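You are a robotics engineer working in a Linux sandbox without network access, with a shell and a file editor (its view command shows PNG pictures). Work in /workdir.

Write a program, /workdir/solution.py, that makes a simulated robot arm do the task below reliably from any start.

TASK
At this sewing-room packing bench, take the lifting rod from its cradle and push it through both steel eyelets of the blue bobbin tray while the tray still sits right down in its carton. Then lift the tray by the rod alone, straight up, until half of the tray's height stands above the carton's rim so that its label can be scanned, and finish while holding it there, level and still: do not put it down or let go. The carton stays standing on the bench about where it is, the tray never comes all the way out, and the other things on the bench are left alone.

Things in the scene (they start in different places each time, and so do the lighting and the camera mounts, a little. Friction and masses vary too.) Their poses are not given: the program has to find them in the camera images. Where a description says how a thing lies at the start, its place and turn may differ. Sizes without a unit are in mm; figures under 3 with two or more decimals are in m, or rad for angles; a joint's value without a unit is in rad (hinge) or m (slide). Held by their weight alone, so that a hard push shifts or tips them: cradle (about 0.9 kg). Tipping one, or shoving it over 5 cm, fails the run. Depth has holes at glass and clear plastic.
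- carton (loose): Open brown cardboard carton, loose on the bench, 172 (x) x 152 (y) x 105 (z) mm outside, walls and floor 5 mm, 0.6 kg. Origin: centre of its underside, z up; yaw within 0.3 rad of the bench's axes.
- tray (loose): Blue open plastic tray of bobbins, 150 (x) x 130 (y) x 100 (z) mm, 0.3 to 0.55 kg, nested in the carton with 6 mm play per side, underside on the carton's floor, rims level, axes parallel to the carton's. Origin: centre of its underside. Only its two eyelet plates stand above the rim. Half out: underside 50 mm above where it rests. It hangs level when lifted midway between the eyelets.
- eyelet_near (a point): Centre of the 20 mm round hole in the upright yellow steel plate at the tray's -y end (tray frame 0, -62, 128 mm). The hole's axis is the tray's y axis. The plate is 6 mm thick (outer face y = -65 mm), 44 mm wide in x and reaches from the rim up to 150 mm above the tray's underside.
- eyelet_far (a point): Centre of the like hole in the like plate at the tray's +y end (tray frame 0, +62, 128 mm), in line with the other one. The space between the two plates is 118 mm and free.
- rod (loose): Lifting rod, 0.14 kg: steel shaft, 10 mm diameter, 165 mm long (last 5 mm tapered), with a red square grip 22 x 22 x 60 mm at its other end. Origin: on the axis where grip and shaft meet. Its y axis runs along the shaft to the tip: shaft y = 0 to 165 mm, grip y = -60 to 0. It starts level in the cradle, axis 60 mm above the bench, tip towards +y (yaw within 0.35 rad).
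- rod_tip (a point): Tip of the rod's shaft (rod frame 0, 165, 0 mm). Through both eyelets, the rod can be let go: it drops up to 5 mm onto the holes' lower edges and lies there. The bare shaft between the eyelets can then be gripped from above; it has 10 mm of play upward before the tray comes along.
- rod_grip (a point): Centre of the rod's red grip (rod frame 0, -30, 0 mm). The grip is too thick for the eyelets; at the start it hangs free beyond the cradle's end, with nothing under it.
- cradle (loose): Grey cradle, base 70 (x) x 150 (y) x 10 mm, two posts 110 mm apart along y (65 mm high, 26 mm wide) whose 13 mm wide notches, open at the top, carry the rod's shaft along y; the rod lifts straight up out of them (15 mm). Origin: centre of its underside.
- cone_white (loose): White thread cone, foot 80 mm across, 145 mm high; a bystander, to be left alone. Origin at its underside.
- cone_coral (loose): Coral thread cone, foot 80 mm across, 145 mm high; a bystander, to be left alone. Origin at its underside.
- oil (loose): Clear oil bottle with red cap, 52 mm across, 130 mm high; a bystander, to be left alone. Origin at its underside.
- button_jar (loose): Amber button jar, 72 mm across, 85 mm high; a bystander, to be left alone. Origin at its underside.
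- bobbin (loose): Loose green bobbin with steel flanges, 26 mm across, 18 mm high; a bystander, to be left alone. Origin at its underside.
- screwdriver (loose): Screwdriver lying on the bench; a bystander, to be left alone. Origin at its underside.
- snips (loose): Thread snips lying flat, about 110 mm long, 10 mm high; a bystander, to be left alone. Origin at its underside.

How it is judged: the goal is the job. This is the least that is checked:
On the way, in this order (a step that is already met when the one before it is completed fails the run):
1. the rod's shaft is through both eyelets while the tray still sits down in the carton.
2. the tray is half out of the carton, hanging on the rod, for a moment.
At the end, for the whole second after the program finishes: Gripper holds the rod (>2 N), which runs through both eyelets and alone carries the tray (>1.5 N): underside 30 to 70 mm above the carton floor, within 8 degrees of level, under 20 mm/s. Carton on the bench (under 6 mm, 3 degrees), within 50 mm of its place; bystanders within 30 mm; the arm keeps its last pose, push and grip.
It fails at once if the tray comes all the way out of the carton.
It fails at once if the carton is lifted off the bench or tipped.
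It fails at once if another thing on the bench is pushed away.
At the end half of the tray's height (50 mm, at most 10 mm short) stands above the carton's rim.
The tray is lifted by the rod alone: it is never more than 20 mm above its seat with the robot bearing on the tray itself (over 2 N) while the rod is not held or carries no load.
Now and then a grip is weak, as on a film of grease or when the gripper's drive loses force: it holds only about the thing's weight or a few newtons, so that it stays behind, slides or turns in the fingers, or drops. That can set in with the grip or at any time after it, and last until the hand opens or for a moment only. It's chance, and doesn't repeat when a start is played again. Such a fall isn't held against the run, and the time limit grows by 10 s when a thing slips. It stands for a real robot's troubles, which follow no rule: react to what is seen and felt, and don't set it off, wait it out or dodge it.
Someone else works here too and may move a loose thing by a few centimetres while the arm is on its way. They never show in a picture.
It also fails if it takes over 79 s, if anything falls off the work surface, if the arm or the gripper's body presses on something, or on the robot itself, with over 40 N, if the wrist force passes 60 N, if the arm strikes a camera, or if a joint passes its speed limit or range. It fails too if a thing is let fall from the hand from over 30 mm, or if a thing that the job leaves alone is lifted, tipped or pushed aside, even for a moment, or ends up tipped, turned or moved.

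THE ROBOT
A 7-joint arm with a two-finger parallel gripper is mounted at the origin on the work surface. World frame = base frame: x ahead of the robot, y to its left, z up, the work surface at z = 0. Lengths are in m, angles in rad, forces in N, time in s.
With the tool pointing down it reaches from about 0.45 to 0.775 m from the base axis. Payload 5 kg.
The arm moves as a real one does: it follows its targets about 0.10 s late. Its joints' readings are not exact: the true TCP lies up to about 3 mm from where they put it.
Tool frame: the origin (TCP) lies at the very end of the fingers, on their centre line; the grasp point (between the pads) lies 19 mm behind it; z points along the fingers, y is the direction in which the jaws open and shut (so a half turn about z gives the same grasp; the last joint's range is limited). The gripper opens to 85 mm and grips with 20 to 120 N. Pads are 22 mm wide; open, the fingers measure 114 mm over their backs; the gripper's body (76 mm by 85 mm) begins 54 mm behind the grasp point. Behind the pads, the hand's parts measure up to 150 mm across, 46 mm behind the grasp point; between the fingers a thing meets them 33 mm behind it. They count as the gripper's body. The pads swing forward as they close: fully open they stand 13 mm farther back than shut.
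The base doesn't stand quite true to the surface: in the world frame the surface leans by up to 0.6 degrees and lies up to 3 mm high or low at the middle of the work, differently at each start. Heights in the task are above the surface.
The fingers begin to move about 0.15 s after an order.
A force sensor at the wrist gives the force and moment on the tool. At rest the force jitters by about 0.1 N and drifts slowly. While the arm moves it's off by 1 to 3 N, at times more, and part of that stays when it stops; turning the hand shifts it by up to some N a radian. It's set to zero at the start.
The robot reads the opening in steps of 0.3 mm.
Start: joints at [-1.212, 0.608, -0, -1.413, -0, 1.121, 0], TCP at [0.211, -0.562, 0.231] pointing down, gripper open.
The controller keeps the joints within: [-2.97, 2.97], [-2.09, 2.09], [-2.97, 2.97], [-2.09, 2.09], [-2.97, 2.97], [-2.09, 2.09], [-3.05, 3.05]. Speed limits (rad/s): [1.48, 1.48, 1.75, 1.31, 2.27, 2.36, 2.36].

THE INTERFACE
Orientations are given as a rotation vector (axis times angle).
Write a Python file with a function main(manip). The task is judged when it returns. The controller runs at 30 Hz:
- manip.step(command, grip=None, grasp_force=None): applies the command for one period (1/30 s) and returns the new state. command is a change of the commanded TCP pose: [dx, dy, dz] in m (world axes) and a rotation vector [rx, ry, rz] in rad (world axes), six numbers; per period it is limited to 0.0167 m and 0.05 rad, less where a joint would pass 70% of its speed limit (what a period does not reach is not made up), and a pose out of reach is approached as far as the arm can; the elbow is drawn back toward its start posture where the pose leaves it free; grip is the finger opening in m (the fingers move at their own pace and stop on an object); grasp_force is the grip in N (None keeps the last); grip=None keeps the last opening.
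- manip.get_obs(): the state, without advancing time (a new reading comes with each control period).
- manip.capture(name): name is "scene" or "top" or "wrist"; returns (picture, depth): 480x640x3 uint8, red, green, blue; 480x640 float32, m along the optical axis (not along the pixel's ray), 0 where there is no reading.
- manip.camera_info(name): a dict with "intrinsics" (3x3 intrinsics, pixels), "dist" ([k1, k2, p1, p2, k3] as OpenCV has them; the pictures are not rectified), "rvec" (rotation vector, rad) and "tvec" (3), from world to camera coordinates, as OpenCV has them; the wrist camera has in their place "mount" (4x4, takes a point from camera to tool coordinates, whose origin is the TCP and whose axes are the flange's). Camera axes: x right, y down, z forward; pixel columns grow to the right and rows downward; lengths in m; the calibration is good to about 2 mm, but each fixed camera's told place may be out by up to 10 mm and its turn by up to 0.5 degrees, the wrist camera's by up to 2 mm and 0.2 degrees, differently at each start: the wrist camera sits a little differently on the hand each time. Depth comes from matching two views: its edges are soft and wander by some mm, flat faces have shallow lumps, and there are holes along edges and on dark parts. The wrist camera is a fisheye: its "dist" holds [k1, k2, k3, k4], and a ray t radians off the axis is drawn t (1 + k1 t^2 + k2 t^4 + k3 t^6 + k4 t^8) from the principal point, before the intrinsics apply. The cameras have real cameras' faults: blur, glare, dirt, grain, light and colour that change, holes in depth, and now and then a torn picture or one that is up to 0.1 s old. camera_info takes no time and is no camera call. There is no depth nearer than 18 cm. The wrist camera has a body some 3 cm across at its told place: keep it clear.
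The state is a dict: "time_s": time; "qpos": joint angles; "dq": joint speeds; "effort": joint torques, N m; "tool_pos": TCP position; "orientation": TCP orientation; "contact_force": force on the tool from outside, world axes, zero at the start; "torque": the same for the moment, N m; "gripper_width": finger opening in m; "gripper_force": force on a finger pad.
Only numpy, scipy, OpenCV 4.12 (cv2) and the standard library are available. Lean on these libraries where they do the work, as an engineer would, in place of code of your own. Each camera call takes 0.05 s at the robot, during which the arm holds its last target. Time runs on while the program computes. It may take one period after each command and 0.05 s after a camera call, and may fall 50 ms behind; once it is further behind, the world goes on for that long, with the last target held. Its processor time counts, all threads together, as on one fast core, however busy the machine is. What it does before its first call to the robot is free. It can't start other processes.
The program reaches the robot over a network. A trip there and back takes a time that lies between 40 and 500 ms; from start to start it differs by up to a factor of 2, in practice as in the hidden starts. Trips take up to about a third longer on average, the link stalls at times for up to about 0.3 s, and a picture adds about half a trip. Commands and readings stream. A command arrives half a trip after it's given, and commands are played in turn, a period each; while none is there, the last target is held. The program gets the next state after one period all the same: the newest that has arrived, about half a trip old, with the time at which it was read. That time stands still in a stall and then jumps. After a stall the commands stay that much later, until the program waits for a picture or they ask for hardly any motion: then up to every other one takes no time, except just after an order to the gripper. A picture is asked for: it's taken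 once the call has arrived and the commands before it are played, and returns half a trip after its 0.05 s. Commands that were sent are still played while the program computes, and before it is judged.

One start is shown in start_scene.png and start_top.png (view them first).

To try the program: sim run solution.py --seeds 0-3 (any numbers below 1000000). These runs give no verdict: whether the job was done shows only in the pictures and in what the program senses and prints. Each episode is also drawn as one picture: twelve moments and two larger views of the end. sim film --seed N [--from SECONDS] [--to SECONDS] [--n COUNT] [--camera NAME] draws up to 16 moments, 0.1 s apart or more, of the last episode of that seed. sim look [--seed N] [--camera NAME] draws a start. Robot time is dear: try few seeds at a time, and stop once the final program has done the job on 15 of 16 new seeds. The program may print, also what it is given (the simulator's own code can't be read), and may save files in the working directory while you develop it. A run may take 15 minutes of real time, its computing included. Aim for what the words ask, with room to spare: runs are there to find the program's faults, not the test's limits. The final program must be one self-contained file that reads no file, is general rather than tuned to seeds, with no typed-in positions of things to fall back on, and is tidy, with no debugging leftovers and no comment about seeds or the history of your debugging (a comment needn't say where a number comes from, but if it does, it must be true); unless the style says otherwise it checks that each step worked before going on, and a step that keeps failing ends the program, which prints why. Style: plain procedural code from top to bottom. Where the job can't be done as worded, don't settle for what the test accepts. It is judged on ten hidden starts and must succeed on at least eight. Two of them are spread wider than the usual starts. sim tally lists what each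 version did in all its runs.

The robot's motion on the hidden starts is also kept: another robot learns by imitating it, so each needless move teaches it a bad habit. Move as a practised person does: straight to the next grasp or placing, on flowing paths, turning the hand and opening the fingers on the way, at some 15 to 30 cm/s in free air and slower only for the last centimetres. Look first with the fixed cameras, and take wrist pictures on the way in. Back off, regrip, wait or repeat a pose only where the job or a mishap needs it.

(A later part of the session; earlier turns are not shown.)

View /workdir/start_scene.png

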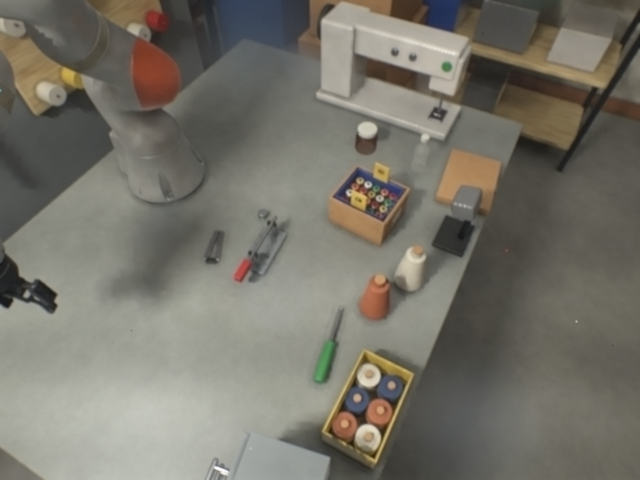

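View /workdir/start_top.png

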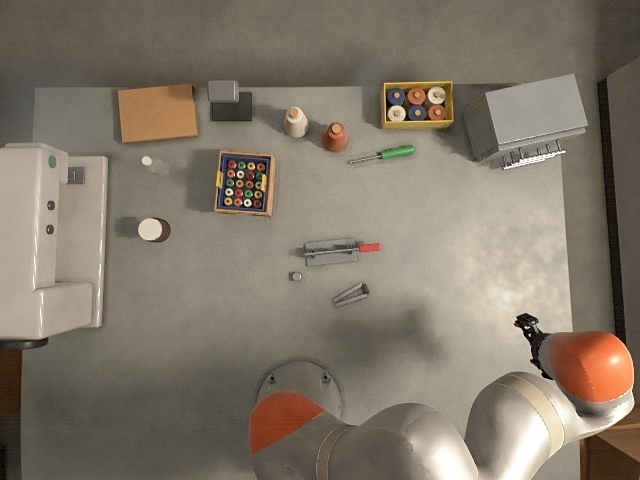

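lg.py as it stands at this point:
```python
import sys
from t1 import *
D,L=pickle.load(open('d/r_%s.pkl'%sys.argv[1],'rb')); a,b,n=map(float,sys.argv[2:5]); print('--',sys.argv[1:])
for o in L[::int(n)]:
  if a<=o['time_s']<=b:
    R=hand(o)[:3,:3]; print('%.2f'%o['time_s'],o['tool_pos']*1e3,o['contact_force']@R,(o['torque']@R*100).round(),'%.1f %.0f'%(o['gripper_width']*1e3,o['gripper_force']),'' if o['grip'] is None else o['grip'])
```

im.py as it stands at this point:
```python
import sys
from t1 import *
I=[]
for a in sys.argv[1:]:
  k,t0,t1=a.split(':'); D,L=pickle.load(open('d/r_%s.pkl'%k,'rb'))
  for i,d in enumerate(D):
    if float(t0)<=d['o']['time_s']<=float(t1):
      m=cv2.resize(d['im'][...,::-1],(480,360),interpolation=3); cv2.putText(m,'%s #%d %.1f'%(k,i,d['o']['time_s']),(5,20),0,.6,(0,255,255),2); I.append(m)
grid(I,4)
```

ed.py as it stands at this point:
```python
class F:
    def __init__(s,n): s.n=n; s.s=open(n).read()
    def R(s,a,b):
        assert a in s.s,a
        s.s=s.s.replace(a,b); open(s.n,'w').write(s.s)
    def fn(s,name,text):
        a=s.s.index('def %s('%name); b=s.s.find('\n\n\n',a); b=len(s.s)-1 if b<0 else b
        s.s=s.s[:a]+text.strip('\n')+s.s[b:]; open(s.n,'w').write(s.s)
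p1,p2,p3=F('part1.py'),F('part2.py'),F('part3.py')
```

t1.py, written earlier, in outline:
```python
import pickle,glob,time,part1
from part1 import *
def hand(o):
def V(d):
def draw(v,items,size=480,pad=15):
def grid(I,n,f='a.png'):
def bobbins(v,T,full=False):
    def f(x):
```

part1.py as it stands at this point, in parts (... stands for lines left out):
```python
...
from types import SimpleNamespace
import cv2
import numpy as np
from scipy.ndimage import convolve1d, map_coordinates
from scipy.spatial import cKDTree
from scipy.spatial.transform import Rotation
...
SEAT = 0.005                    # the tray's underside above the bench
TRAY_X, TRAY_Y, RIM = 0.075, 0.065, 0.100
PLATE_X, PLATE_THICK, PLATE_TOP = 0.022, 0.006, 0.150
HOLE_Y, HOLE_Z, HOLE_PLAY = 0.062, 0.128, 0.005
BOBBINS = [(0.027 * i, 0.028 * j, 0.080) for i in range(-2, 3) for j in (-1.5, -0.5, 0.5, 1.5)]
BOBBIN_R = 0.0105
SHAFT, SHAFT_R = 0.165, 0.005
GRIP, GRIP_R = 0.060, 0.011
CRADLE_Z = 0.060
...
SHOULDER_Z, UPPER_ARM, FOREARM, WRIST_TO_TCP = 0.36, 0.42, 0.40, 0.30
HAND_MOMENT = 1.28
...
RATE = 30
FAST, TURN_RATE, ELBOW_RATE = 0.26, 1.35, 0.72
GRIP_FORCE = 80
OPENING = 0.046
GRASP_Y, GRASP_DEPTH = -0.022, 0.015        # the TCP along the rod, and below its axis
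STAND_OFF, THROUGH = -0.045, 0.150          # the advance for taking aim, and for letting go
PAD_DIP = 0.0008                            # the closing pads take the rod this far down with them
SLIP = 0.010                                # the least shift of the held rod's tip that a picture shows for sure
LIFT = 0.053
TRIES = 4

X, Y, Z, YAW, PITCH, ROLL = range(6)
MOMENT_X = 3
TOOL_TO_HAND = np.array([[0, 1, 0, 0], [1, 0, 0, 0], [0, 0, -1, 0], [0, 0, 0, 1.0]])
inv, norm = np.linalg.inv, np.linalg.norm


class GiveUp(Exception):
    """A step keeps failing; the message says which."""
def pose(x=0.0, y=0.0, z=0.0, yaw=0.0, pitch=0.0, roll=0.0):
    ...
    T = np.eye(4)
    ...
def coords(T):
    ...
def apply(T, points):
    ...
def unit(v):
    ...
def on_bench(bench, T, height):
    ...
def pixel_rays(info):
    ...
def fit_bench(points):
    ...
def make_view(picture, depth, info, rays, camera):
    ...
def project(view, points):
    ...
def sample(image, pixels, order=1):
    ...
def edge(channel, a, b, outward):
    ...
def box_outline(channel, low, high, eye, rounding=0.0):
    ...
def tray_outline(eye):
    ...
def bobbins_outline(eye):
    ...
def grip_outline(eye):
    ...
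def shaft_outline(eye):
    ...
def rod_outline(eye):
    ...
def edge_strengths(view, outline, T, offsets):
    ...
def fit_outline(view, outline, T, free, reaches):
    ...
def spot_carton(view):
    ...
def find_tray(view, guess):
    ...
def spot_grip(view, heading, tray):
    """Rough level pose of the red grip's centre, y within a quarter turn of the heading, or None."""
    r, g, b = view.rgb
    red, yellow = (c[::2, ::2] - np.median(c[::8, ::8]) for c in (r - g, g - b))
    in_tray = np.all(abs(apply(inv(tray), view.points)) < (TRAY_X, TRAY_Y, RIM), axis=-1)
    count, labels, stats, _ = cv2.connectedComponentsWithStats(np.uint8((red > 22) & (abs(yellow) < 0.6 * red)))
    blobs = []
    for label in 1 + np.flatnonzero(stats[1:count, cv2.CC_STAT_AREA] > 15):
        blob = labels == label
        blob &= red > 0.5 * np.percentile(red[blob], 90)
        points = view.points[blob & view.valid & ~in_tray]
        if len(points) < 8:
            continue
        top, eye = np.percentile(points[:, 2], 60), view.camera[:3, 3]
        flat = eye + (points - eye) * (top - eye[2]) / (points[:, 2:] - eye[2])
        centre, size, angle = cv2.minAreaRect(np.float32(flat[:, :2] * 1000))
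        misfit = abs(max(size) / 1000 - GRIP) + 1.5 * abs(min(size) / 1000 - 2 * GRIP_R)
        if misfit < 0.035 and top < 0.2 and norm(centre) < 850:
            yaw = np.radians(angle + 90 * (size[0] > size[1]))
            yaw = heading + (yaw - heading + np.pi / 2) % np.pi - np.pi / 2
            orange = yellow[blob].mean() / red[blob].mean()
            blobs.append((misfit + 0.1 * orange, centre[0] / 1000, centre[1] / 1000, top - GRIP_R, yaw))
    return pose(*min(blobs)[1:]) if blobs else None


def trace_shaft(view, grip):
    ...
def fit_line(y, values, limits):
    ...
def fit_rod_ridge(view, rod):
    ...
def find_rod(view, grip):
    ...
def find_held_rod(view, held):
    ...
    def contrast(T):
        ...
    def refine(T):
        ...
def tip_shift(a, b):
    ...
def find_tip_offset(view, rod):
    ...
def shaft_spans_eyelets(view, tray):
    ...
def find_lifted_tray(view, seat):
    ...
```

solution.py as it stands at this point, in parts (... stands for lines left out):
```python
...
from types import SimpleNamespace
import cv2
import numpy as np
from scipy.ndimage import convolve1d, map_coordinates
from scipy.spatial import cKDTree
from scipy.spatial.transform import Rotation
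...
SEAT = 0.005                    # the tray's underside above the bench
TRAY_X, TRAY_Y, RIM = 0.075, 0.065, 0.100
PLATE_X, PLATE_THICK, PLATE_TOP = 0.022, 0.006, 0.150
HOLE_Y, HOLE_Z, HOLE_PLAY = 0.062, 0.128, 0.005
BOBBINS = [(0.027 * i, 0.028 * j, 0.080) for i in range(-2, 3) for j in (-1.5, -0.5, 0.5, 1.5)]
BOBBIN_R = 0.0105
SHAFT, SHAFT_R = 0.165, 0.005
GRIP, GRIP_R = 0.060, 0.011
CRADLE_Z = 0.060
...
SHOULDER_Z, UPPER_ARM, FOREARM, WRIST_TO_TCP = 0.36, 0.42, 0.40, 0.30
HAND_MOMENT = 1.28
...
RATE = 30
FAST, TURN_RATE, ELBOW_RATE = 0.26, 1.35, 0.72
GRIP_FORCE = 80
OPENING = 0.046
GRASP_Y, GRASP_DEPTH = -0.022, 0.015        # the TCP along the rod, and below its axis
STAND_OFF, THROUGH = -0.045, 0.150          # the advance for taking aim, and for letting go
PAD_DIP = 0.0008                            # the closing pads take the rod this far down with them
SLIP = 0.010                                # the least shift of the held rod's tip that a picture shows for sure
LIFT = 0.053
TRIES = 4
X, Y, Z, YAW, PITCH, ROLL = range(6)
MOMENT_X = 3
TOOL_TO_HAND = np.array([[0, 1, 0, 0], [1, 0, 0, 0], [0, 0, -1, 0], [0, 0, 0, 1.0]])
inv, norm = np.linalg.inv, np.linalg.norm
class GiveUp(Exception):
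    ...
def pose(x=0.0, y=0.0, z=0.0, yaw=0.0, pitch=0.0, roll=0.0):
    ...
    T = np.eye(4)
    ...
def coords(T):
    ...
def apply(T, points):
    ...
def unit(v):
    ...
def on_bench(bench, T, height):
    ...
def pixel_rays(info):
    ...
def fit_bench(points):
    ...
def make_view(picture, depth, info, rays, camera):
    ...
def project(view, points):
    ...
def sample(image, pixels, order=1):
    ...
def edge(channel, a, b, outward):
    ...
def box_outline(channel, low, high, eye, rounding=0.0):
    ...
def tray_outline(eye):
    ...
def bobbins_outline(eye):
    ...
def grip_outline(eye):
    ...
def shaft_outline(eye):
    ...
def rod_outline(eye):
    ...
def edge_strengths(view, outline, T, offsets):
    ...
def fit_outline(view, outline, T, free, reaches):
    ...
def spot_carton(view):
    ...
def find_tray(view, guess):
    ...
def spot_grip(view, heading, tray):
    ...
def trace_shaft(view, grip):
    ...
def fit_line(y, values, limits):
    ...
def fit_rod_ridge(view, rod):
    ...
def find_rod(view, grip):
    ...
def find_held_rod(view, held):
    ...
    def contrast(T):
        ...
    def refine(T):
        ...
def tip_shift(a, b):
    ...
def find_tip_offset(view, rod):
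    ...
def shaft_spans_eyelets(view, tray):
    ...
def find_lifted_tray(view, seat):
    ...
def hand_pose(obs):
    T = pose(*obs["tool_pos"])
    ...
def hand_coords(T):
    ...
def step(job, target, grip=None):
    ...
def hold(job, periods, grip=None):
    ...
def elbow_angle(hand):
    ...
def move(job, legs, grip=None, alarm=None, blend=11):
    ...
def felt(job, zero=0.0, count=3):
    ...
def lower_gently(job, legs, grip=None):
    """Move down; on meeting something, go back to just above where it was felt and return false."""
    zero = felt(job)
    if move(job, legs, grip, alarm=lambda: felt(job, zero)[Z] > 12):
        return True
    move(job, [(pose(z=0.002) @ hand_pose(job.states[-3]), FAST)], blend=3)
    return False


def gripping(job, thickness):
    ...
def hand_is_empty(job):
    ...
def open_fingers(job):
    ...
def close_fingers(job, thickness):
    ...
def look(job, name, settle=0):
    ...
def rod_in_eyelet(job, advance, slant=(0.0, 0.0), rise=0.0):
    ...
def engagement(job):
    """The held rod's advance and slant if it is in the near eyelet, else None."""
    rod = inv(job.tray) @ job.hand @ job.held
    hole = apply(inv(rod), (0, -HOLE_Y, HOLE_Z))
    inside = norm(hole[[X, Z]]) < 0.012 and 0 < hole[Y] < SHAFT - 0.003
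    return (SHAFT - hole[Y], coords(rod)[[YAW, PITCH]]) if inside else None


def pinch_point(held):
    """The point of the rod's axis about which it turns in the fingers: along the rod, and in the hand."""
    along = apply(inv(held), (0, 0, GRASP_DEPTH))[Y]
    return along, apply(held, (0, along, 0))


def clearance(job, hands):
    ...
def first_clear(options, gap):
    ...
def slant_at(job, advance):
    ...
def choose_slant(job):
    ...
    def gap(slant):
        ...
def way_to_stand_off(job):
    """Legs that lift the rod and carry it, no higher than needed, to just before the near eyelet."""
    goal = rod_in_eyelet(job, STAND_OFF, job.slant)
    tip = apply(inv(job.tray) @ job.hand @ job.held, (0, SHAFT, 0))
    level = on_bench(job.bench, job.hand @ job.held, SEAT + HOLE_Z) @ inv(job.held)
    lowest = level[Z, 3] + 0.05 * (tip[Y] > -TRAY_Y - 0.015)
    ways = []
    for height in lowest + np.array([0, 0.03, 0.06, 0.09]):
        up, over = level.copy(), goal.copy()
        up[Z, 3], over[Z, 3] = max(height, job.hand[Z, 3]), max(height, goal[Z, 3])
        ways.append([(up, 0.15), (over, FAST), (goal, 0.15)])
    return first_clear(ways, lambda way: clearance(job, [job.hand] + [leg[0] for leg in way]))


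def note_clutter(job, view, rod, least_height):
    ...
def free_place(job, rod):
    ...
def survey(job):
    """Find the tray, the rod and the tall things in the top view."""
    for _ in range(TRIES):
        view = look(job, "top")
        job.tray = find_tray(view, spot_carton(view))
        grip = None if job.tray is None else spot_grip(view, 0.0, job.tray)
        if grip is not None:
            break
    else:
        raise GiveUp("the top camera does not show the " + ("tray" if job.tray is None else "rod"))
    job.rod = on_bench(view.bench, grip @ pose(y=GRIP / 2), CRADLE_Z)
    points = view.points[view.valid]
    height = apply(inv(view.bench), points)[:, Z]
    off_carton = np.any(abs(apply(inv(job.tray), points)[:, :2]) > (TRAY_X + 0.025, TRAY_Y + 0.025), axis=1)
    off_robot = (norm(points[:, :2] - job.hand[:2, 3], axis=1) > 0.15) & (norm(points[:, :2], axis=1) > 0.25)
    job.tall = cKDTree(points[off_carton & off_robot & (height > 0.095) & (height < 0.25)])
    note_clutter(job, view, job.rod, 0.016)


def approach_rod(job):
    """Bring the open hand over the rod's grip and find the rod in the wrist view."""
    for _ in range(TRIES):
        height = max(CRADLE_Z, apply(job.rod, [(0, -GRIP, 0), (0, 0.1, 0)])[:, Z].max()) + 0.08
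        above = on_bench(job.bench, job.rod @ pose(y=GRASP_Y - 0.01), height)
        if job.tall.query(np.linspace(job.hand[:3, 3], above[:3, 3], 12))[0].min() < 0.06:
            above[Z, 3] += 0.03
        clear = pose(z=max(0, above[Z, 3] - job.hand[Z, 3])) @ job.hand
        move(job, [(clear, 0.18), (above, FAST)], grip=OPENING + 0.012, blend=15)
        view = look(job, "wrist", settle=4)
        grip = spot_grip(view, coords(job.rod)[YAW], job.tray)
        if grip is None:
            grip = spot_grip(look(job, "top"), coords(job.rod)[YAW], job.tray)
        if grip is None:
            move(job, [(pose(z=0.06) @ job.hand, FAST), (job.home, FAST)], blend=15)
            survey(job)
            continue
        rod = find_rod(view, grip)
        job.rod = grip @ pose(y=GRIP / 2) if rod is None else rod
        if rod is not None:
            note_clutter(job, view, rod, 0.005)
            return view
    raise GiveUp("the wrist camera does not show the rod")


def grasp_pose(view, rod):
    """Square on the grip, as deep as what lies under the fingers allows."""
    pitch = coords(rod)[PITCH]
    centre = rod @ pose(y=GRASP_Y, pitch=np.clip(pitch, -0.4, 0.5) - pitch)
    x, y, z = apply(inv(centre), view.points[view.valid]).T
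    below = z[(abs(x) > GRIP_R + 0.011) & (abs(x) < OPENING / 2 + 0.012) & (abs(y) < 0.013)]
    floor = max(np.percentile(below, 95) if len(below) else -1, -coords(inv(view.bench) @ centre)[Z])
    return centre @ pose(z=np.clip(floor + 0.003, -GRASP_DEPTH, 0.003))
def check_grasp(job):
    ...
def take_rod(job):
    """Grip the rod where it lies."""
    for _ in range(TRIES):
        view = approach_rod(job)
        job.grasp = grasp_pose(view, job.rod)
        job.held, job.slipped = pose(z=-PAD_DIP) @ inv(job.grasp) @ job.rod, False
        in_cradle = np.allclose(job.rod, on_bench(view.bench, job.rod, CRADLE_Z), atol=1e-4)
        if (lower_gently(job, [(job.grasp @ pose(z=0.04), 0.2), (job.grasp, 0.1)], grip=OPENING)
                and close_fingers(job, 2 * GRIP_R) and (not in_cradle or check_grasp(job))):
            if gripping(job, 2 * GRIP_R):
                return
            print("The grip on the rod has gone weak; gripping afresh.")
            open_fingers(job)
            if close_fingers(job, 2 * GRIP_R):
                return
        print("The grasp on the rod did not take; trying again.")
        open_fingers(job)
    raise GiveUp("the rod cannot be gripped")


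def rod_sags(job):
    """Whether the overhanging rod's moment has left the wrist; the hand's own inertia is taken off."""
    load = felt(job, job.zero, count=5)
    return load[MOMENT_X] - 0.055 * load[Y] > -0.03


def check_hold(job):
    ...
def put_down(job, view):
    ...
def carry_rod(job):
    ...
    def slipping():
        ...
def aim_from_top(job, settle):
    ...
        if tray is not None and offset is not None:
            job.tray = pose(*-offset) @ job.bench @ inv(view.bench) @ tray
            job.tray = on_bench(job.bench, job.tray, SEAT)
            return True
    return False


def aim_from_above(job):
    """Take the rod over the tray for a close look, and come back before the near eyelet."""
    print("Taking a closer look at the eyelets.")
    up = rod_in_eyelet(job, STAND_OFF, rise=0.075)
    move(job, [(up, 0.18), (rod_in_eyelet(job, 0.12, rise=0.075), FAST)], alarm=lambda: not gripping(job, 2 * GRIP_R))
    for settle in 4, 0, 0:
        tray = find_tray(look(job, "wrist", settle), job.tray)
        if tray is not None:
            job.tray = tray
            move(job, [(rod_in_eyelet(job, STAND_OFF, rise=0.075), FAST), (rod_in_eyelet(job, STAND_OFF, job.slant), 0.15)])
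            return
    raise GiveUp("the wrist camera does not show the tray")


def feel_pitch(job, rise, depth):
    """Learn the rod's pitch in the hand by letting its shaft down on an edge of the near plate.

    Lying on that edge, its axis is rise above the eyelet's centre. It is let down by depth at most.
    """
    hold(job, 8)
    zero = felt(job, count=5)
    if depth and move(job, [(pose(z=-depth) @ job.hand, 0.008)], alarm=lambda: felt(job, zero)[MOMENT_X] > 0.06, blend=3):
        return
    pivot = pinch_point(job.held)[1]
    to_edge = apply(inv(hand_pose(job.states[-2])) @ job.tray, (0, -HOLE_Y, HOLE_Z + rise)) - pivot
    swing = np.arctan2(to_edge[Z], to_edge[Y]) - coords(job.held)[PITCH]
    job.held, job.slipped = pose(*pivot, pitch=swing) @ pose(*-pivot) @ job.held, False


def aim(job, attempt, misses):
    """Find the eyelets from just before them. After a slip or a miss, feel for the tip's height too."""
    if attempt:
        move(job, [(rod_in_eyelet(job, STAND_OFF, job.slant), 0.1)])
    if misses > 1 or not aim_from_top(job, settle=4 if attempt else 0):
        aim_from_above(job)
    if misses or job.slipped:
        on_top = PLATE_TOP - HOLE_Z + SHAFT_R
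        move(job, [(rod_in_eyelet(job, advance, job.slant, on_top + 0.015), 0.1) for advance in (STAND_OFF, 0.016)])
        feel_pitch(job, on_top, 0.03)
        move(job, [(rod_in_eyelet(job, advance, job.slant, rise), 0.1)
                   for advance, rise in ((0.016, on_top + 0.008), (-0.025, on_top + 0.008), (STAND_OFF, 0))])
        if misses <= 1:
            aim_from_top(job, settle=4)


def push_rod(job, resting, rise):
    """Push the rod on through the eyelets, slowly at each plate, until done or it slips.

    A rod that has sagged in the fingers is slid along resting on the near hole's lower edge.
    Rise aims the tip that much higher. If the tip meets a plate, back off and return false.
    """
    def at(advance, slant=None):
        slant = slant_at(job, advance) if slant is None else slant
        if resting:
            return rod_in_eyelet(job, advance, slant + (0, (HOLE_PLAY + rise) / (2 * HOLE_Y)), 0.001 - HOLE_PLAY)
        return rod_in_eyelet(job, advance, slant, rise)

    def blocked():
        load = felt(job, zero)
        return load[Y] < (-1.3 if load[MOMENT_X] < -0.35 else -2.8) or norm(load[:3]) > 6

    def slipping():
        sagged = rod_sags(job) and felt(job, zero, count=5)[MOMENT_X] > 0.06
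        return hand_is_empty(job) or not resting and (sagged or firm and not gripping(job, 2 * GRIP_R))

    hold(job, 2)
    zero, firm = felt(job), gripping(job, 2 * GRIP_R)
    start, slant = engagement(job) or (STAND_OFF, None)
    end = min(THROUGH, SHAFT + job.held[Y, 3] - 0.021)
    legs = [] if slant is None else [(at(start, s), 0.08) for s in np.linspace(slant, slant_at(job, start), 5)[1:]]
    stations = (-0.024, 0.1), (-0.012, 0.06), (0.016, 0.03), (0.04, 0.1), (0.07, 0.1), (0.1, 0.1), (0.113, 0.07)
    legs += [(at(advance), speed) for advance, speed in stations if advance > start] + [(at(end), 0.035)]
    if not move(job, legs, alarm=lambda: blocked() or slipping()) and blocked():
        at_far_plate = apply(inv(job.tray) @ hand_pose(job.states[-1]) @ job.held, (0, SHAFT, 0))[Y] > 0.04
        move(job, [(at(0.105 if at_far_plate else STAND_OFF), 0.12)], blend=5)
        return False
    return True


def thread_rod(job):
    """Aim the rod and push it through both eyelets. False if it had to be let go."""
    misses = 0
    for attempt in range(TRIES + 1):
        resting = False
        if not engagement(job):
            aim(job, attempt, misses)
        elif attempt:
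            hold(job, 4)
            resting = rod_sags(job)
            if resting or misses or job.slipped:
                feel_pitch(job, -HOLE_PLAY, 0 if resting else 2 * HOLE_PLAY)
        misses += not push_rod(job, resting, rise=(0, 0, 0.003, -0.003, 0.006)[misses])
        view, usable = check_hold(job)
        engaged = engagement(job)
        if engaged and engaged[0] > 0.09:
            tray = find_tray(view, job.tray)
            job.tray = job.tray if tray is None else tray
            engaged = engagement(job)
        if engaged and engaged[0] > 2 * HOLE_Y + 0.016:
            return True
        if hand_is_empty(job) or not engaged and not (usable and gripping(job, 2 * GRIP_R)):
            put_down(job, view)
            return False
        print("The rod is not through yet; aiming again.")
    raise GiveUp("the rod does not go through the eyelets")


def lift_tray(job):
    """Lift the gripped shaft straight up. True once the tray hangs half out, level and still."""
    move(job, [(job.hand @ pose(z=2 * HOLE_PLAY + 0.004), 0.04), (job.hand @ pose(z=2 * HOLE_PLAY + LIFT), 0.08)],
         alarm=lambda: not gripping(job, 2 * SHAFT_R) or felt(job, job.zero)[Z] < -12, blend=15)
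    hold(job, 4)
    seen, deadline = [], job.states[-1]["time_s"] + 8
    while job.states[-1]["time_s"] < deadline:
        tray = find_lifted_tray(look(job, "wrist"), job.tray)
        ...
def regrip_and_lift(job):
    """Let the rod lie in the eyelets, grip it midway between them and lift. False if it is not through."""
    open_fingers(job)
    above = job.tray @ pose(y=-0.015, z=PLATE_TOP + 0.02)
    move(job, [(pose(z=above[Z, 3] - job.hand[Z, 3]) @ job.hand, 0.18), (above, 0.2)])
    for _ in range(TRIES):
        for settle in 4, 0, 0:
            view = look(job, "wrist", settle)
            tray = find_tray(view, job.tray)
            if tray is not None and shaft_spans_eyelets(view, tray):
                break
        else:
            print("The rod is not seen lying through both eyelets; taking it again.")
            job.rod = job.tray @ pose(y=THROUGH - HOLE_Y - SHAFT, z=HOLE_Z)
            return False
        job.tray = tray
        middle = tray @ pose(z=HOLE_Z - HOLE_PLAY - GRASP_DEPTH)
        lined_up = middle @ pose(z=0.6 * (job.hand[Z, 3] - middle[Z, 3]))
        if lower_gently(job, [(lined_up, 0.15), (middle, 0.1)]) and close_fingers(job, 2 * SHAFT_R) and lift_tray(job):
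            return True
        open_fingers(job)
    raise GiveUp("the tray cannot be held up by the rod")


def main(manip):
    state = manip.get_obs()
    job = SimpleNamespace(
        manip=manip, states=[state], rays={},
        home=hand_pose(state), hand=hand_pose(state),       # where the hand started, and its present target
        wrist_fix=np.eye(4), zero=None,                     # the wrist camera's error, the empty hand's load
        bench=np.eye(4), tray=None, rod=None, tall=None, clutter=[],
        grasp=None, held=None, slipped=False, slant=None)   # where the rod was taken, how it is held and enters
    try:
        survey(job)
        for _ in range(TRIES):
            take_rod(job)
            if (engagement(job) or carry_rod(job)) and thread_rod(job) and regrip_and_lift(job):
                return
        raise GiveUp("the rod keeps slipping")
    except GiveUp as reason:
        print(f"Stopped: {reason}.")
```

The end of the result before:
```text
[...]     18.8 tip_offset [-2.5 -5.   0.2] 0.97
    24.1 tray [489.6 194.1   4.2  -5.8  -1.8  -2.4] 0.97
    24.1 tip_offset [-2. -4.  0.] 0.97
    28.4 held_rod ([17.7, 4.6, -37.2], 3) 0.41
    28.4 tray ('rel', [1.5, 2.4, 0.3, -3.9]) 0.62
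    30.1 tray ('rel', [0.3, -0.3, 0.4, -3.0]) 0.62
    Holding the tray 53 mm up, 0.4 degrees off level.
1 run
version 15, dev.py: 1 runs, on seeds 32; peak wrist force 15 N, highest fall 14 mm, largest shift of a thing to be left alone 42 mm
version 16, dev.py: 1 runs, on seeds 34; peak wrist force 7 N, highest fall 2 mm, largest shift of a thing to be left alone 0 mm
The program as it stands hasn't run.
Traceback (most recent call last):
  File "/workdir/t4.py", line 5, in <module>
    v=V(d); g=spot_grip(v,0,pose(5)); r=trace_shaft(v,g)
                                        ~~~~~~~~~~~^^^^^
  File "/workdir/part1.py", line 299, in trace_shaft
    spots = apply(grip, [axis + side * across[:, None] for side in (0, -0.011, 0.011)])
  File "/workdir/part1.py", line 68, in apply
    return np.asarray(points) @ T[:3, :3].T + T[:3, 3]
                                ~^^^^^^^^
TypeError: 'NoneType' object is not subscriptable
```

```bash
cd /workdir; python3 lg.py 36748 9.6 20 5; python3 im.py 36748:10:33
```

View /workdir/a.png

```text
-- ['36748', '9.6', '20', '5']
9.61 [556.2  18.7 121.7] [ 1.2  2.1 -1.7] [-13.  -1.   1.] 20.4 80 
9.79 [555.   36.7 121.6] [ 1.2  2.1 -1.4] [-11.  -1.  -0.] 20.4 80 
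9.96 [553.8  53.3 121.5] [ 1.   2.7 -0.9] [-2. -2. -1.] 21.9 2 
10.41 [552.5  72.3 121.5] [ 1.1  2.4 -0.6] [-5.  1. -1.] 21.9 2 
10.58 [552.5  72.3 121.5] [ 1.1  2.3 -0.8] [-4.  1.  1.] 21.9 2 
10.75 [552.5  72.3 121.5] [ 1.2  2.2 -0.7] [-6.  1.  0.] 21.9 2 
10.89 [552.4  74.2 121.5] [ 1.4  1.1 -0.6] [-11.  -0.  -0.] 21.9 2 
11.08 [551.5  87.5 121.4] [ 1.8  2.5 -0.4] [-5. -1.  0.] 21.9 2 
11.25 [550.7  99.7 121.4] [ 1.   2.3 -0.3] [-5.  0. -1.] 21.9 2 
11.39 [550.2 106.9 121.4] [ 1.   2.6 -0.6] [-5.  0.  1.] 21.9 2 
11.57 [549.8 113.5 121.4] [ 1.4  0.  -0.1] [-45.   2.   0.] 21.9 2 
11.74 [549.3 119.1 121.3] [ 1.2 -1.7 -0.1] [-77.   1.  -0.] 21.9 2 
11.92 [549.2 121.7 121.3] [ 0.7  5.  -0. ] [23. -1.  1.] 21.9 2 
12.08 [550.3 105.8 121.4] [0.8 2.  0.1] [ 6.  0. -1.] 21.9 2 
13.02 [550.9  96.4 121.4] [1.  2.7 0.1] [ 9. -0.  1.] 21.9 2 
13.18 [550.9  96.4 121.4] [1.1 2.6 0.2] [8. 1. 0.] 21.9 2 
13.33 [550.9  96.4 121.4] [1.2 2.7 0. ] [11. -1.  0.] 21.9 2 
13.50 [550.9  96.4 121.5] [1.1 2.8 0.1] [11. -1. -1.] 21.9 2 
13.68 [550.9  96.4 121.5] [1.1 2.8 0.2] [ 7. -0.  0.] 21.9 2 
13.83 [550.8  97.  120.2] [0.9 2.5 0.1] [-6. -0.  1.] 21.9 2 
14.01 [549.8 102.5 115.6] [ 1.5  0.6 -0.7] [-23.  -1.  -1.] 21.9 2 
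14.17 [549.  112.7 114.9] [ 1.2  2.2 -0.6] [-16.   0.  -1.] 21.9 2 
14.34 [548.6 121.1 115.2] [ 1.1  2.1 -0.4] [-18.   1.  -1.] 21.9 2 
14.49 [548.3 126.4 115.4] [ 1.   1.9 -0.2] [-19.   1.   1.] 21.9 2 
14.68 [548.  133.1 115.6] [ 1.1  1.9 -0.5] [-20.   1.  -0.] 21.9 2 
14.85 [547.7 138.9 115.9] [ 1.1  1.9 -0. ] [-20.   0.  -1.] 21.9 2 
15.01 [547.4 144.4 116. ] [0.9 1.9 0.1] [-20.  -0.  -1.] 21.9 2 
15.18 [547.2 150.1 116.3] [1.2 2.2 0.6] [-19.  -0.  -0.] 21.9 2 
15.80 [546.9 153.5 116.4] [ 0.9  2.2 -0.5] [-11.   4.   2.] 21.9 2 
16.47 [546.9 153.5 116.3] [ 1.1  2.3 -0.4] [-12.   2.   2.] 21.9 2 
16.62 [547.  153.6 116.3] [ 0.5  2.  -0.1] [-17.   5.   2.] 21.9 2 
16.80 [550.7 155.4 116.4] [-4.6  0.5  5.5] [-27. 102.  16.] 21.9 7 
16.95 [561.8 160.9 116.4] [-5.1  0.6  6.4] [-36. 129.  37.] 21.9 12 
17.12 [577.4 168.6 116.4] [-5.1 -0.1  8.1] [-31. 127.  35.] 21.9 12 
17.30 [593.1 176.4 116.4] [-6.   0.   8.6] [-25. 139.  38.] 21.9 14 
17.47 [608.1 183.8 116.4] [-5.8  0.3  9.8] [-14. 149.  44.] 21.9 16 
17.62 [622.3 190.8 116.4] [-6.1  0.2 10.4] [ -8. 149.  42.] 21.9 18 
17.80 [638.  198.6 116.4] [-6.5  0.9 11.4] [ -4. 167.  47.] 21.9 20 
17.97 [652.9 205.9 116.6] [-4.3  0.8 12.5] [  5. 152.  49.] 21.9 22 
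18.12 [645.6 202.5 117. ] [ 4.4  2.5 -0.1] [ -3. -38.  -1.] 21.9 3 
18.29 [630.2 194.5 118.5] [ 3.3  2.2 -0.4] [ -6. -55. -23.] 21.9 6 
18.47 [629.1 194.1 118.5] [1.3 2.2 0.1] [-6.  2. -3.] 38.9 0 
18.63 [629.  194.1 118.7] [ 1.6  2.2 -0.5] [-5.  1. -1.] 46.0 0 
18.77 [629.1 194.1 122.8] [ 1.   1.9 -0.9] [-4.  2. -1.] 58.1 0 
18.97 [637.8 194.3 137.3] [0.2 2.3 0.3] [-4.  5. -2.] 58.1 0 
19.12 [658.5 194.5 142.8] [ 1.5  2.7 -0. ] [-2.  3. -1.] 58.1 0 
19.30 [685.3 194.8 143.1] [1.3 2.4 0. ] [-3. -2. -1.] 58.1 0 
19.47 [708.7 195.  143.1] [2.1 2.1 0.5] [-3. -1. -2.] 58.1 0 
19.63 [725.2 195.2 143.2] [2.6 1.5 0.1] [-5. -4. -0.] 58.1 0
```

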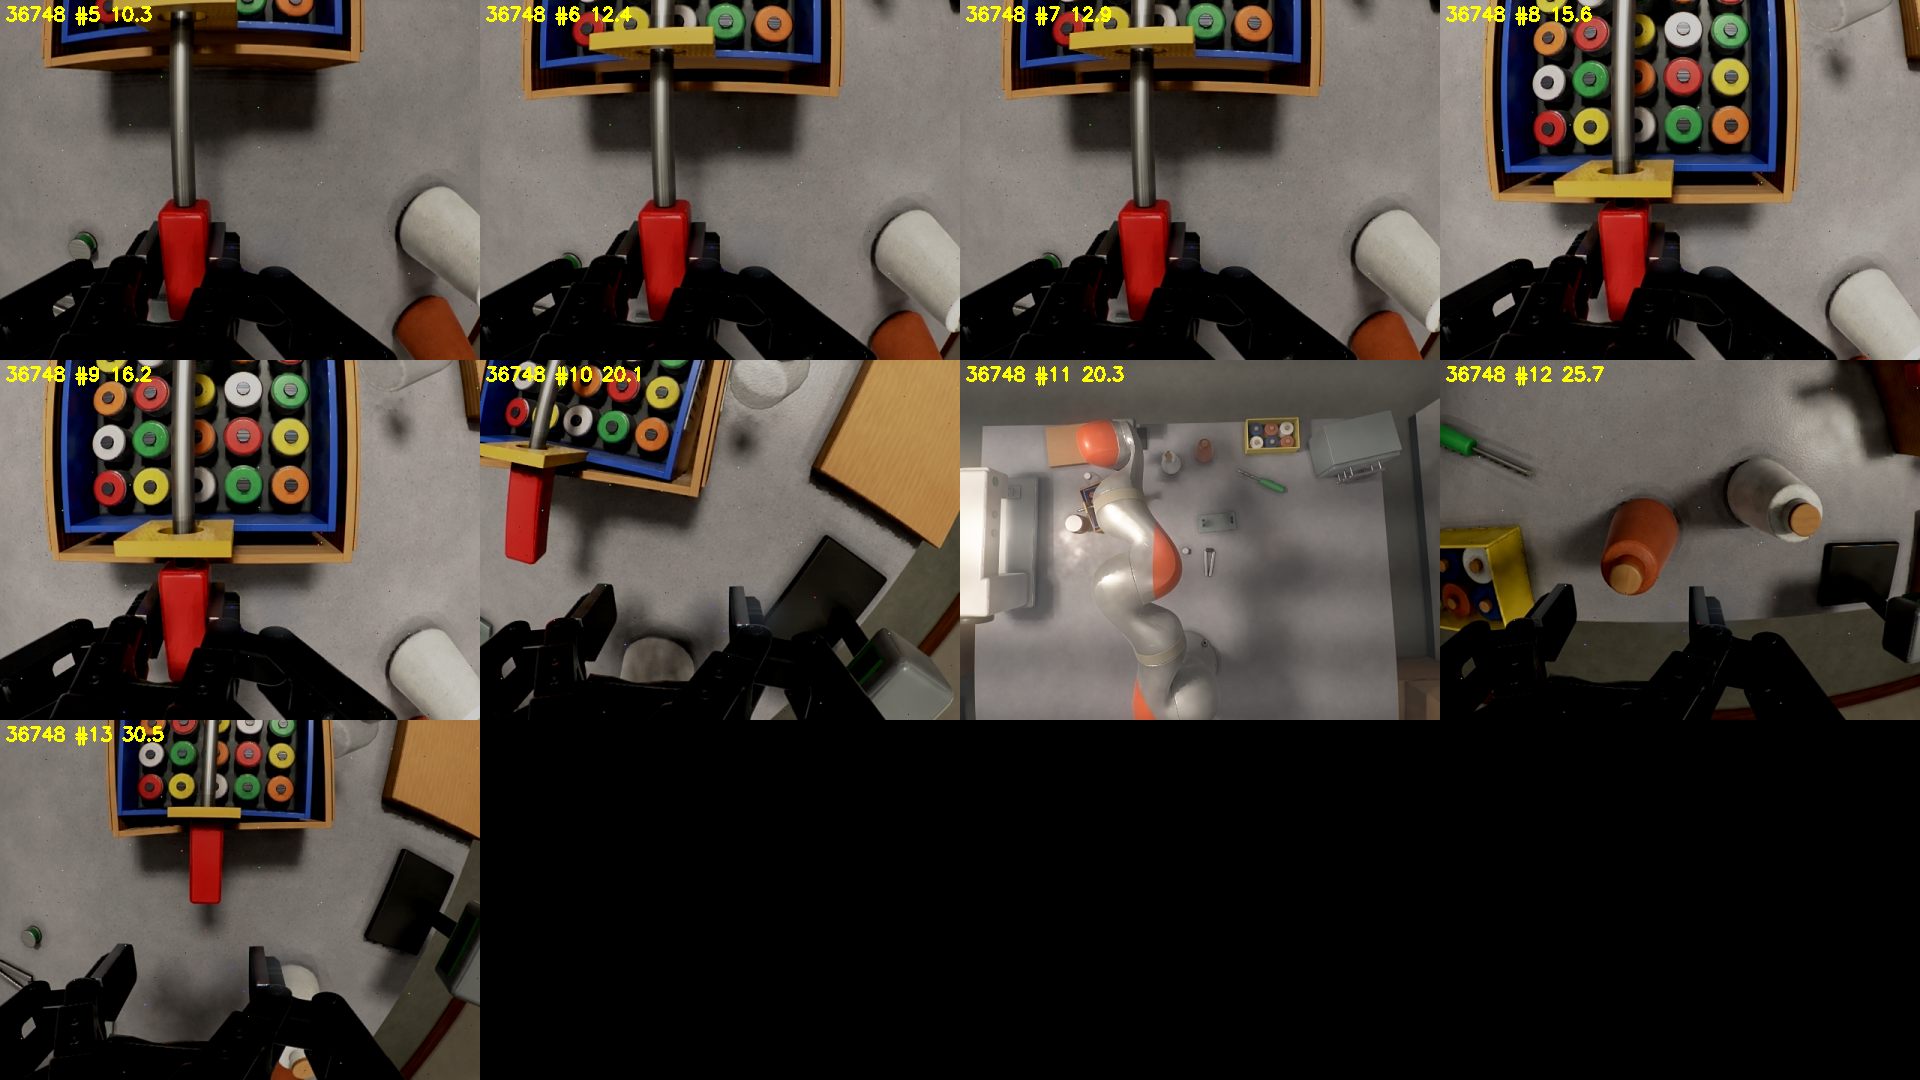

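```bash
cd /workdir; python3 - <<'E'
from ed import *
p3.fn('thread_rod','''
def thread_rod(job):
    """Aim the rod and push it through both eyelets. False if it had to be let go."""
    misses = 0
    for attempt in range(TRIES + 1):
        resting = False
        if not engagement(job):
            aim(job, attempt, misses)
        elif attempt:
            hold(job, 4)
            resting = rod_sags(job, least_moment=0.065)
            if resting or misses or gripping(job, 2 * GRIP_R):
                feel_pitch(job, -HOLE_PLAY, 0 if resting else 2 * HOLE_PLAY, 0.005)
        misses += not push_rod(job, resting, rise=(0, 0, 0.003, -0.003, 0.006)[misses])
        if tip_advance(job) < 0.02 or hand_is_empty(job):
            view, usable = check_hold(job)
            if hand_is_empty(job) or not (engagement(job) or usable and gripping(job, 2 * GRIP_R)):
                put_down(job, view)
                return False
        else:
            view = update_tray(job) if tip_advance(job) > 0.09 else look(job, "wrist", settle=4)
            if hand_is_empty(job):
                put_down(job, view)
                return False
            if not engagement(job):
                raise GiveUp("the rod has gone past the near eyelet instead of through it")
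            if tip_advance(job) > 2 * HOLE_Y + 0.016:
                return True
        print("The rod is not through yet; aiming again.")
    raise GiveUp("the rod does not go through the eyelets")
''')
p3.R('''def pinch_point''','''def tip_advance(job):
    return apply(inv(job.tray) @ job.hand @ job.held, (0, SHAFT, 0))[Y] + HOLE_Y


def pinch_point''')
p3.R('''    tip = apply(inv(job.tray) @ job.hand @ job.held, (0, SHAFT, 0))
''','');p3.R("(tip[Y] > -TRAY_Y - 0.015)","(tip_advance(job) > -0.018)")
p3.R('''        at_far_plate = apply(inv(job.tray) @ hand_pose(job.states[-1]) @ job.held, (0, SHAFT, 0))[Y] > 0.04
        move(job, [(at(0.105 if at_far_plate else STAND_OFF), 0.12)], blend=5)''','''        reached = tip_advance(job)
        move(job, [(at(min(0.105, reached - 0.025) if reached > 0.07 else STAND_OFF), 0.12)], blend=5)''')
p3.R("0 < hole[Y] < SHAFT - 0.003","-0.005 < hole[Y] < SHAFT - 0.003")
p3.R("def rod_sags(job):","def rod_sags(job, least_moment=0.03):");p3.R("load[Y] > -0.03","load[Y] > -least_moment")
p3.R("def feel_pitch(job, rise, depth)","def feel_pitch(job, rise, depth, speed)");p3.R("job.hand, 0.008)], alarm","job.hand, speed)], alarm");p3.R("on_top, 0.03)","on_top, 0.03, 0.008)")
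p3.fn('aim_from_above','''
def update_tray(job):
    """Find the tray below the hand with the wrist camera; returns the view."""
    for settle in 4, 0, 0:
        view = look(job, "wrist", settle)
        tray = find_tray(view, job.tray)
        if tray is not None:
            job.tray = tray
            return view
    raise GiveUp("the wrist camera does not show the tray")


def aim_from_above(job):
    """Take the rod over the tray for a close look, and come back before the near eyelet."""
    print("Taking a closer look at the eyelets.")
    move(job, [(rod_in_eyelet(job, STAND_OFF, rise=0.075), 0.18), (rod_in_eyelet(job, 0.11, rise=0.075), FAST)])
    update_tray(job)
    move(job, [(rod_in_eyelet(job, STAND_OFF, rise=0.075), FAST), (rod_in_eyelet(job, STAND_OFF, job.slant), 0.15)])
''')
p3.R('''        for settle in 4, 0, 0:
            view = look(job, "wrist", settle)
            tray = find_tray(view, job.tray)
            if tray is not None and shaft_spans_eyelets(view, tray):
                break
        else:
''','''        if not any(shaft_spans_eyelets(update_tray(job), job.tray) for _ in range(3)):
''')
p3.R('''        job.tray = tray
        middle = tray @''','''        middle = job.tray @''')
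p3.fn('approach_rod','''
def approach_rod(job):
    """Bring the open hand over the rod's grip and find the rod in the wrist view."""
    extra = 0.0
    for _ in range(TRIES + 1):
        height = max(CRADLE_Z, apply(job.rod, [(0, -GRIP, 0), (0, 0.1, 0)])[:, Z].max()) + 0.08 + extra
        above = on_bench(job.bench, job.rod @ pose(y=GRASP_Y - 0.01), height)
        way = np.linspace(job.hand[:3, 3], above[:3, 3], 12)
        if job.tall.query(way)[0].min() < 0.06 or norm((way - job.tray[:3, 3])[:, :2], axis=1).min() < 0.13:
            above[Z, 3] = max(above[Z, 3], 0.185)
        clear = pose(z=max(0, above[Z, 3] - job.hand[Z, 3])) @ job.hand
        move(job, [(clear, 0.18), (above, FAST)], grip=OPENING + 0.012, blend=15)
        view = look(job, "wrist", settle=4)
        grip = spot_grip(view, coords(job.rod)[YAW], job.tray)
        rod = None if grip is None else find_rod(view, grip)
        if rod is not None:
            tray = find_tray(view, job.tray) if norm((rod - job.tray)[:2, 3]) < 0.17 else None
            job.rod, job.tray = rod, job.tray if tray is None else tray
            note_clutter(job, view, rod, 0.005)
            return view
        if extra:       # not found from higher up either: clear the top camera's view
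            move(job, [(pose(z=0.03) @ job.hand, FAST), (job.home, FAST)], blend=15)
            survey(job)
        elif grip is not None:
            job.rod = grip @ pose(y=GRIP / 2)
        extra = 0.0 if extra else 0.04
    raise GiveUp("the wrist camera does not show the rod")
''')
p3.R("    job.rod = on_bench(view.bench, grip @ pose(y=GRIP / 2), CRADLE_Z)\n","    job.rod = grip @ pose(y=GRIP / 2)\n")
p2.R("alarm=lambda: felt(job, zero)[Z] > 12","alarm=lambda: np.any(abs(felt(job, zero)[:3]) > (8, 8, 12))")
p1.R("            blobs.append((misfit + 0.1","            DBG.append((round(misfit*1e3),round(float(orange),2)))\n            blobs.append((misfit + 0.1");p1.R("X, Y, Z, YAW, PITCH, ROLL = ","DBG=[]\nX, Y, Z, YAW, PITCH, ROLL = ")
E
python3 -c "
from t1 import *
for f in sorted(glob.glob('d/[rs]_*')):
 D,L=pickle.load(open(f,'rb')); T=find_tray(V(D[0]),spot_carton(V(D[0]))); o=[]
 for d in D:
  if d['o']['gripper_width']>.056: DBG.clear(); spot_grip(V(d),0,T); o.append((d['n'][0],*DBG))
 print(f,*o)
"; sed -i '/DBG/d' part1.py
```

```text
d/r_33976.pkl ('t', (8, -0.07)) ('w', (2, 0.01)) ('w', (9, 0.01))
d/r_36748.pkl ('t', (15, -0.03)) ('w', (3, -0.01)) ('w',) ('t', (20, 0.26)) ('w', (16, -0.1)) ('w', (11, 0.0))
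d/r_37330.pkl ('t', (15, 0.0)) ('w', (2, 0.02))
d/r_43888.pkl ('t', (7, 0.0)) ('w', (3, 0.06))
d/r_44924.pkl ('t', (3, -0.02)) ('w', (2, -0.0))
d/r_45376.pkl ('t', (8, 0.14))
d/r_46844.pkl ('t', (15, -0.05)) ('w', (4, -0.02)) ('w', (4, -0.02)) ('w', (4, -0.02))
d/r_47879.pkl ('t', (3, -0.03)) ('w', (12, 0.28), (4, 0.0))
d/r_53422.pkl ('t', (10, -0.01)) ('w', (3, -0.03)) ('w', (2, -0.03)) ('w', (2, -0.03))
d/r_54180.pkl ('t', (11, -0.03)) ('w', (3, -0.01)) ('w',) ('t', (31, -0.03)) ('w', (9, -0.0))
d/r_55022.pkl ('t', (14, -0.04)) ('w', (3, 0.0)) ('w', (3, 0.0)) ('w', (3, 0.0))
d/r_58619.pkl ('t', (4, -0.04)) ('w', (3, -0.07))
d/r_60061.pkl ('t', (10, 0.04)) ('w', (2, -0.03)) ('w', (2, -0.04)) ('w', (2, -0.04))
d/r_61637.pkl ('t', (16, 0.48), (6, -0.03)) ('w', (2, -0.02))
d/r_62433.pkl ('t', (15, -0.01))
d/r_64756.pkl ('t', (26, 0.45), (1, -0.02))
d/r_69104.pkl ('t', (4, -0.0)) ('w', (2, 0.04)) ('w', (1, 0.04)) ('w', (1, 0.04))
d/r_76808.pkl ('t', (6, -0.05)) ('w', (1, -0.01)) ('w', (1, -0.01)) ('w', (1, -0.02))
d/r_78339.pkl ('t', (13, -0.06))
d/r_83167.pkl ('t', (9, -0.07)) ('w', (1, -0.03)) ('w', (3, -0.06))
d/r_86778.pkl ('t', (9, -0.0)) ('w', (4, -0.01)) ('w', (3, -0.01))
d/r_88070.pkl ('t', (8, 0.0)) ('w', (4, 0.06)) ('w', (4, 0.06)) ('w', (4, 0.06))
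d/r_95096.pkl ('t', (13, -0.03))
d/s_45376.pkl ('t', (8, 0.14)) ('s', (9, -0.08))
d/s_47387.pkl ('t', (23, -0.01)) ('s', (7, -0.01))
d/s_65271.pkl ('t', (16, -0.01)) ('s', (9, -0.0))
d/s_84534.pkl ('t', (11, -0.04)) ('s', (4, -0.12))
```

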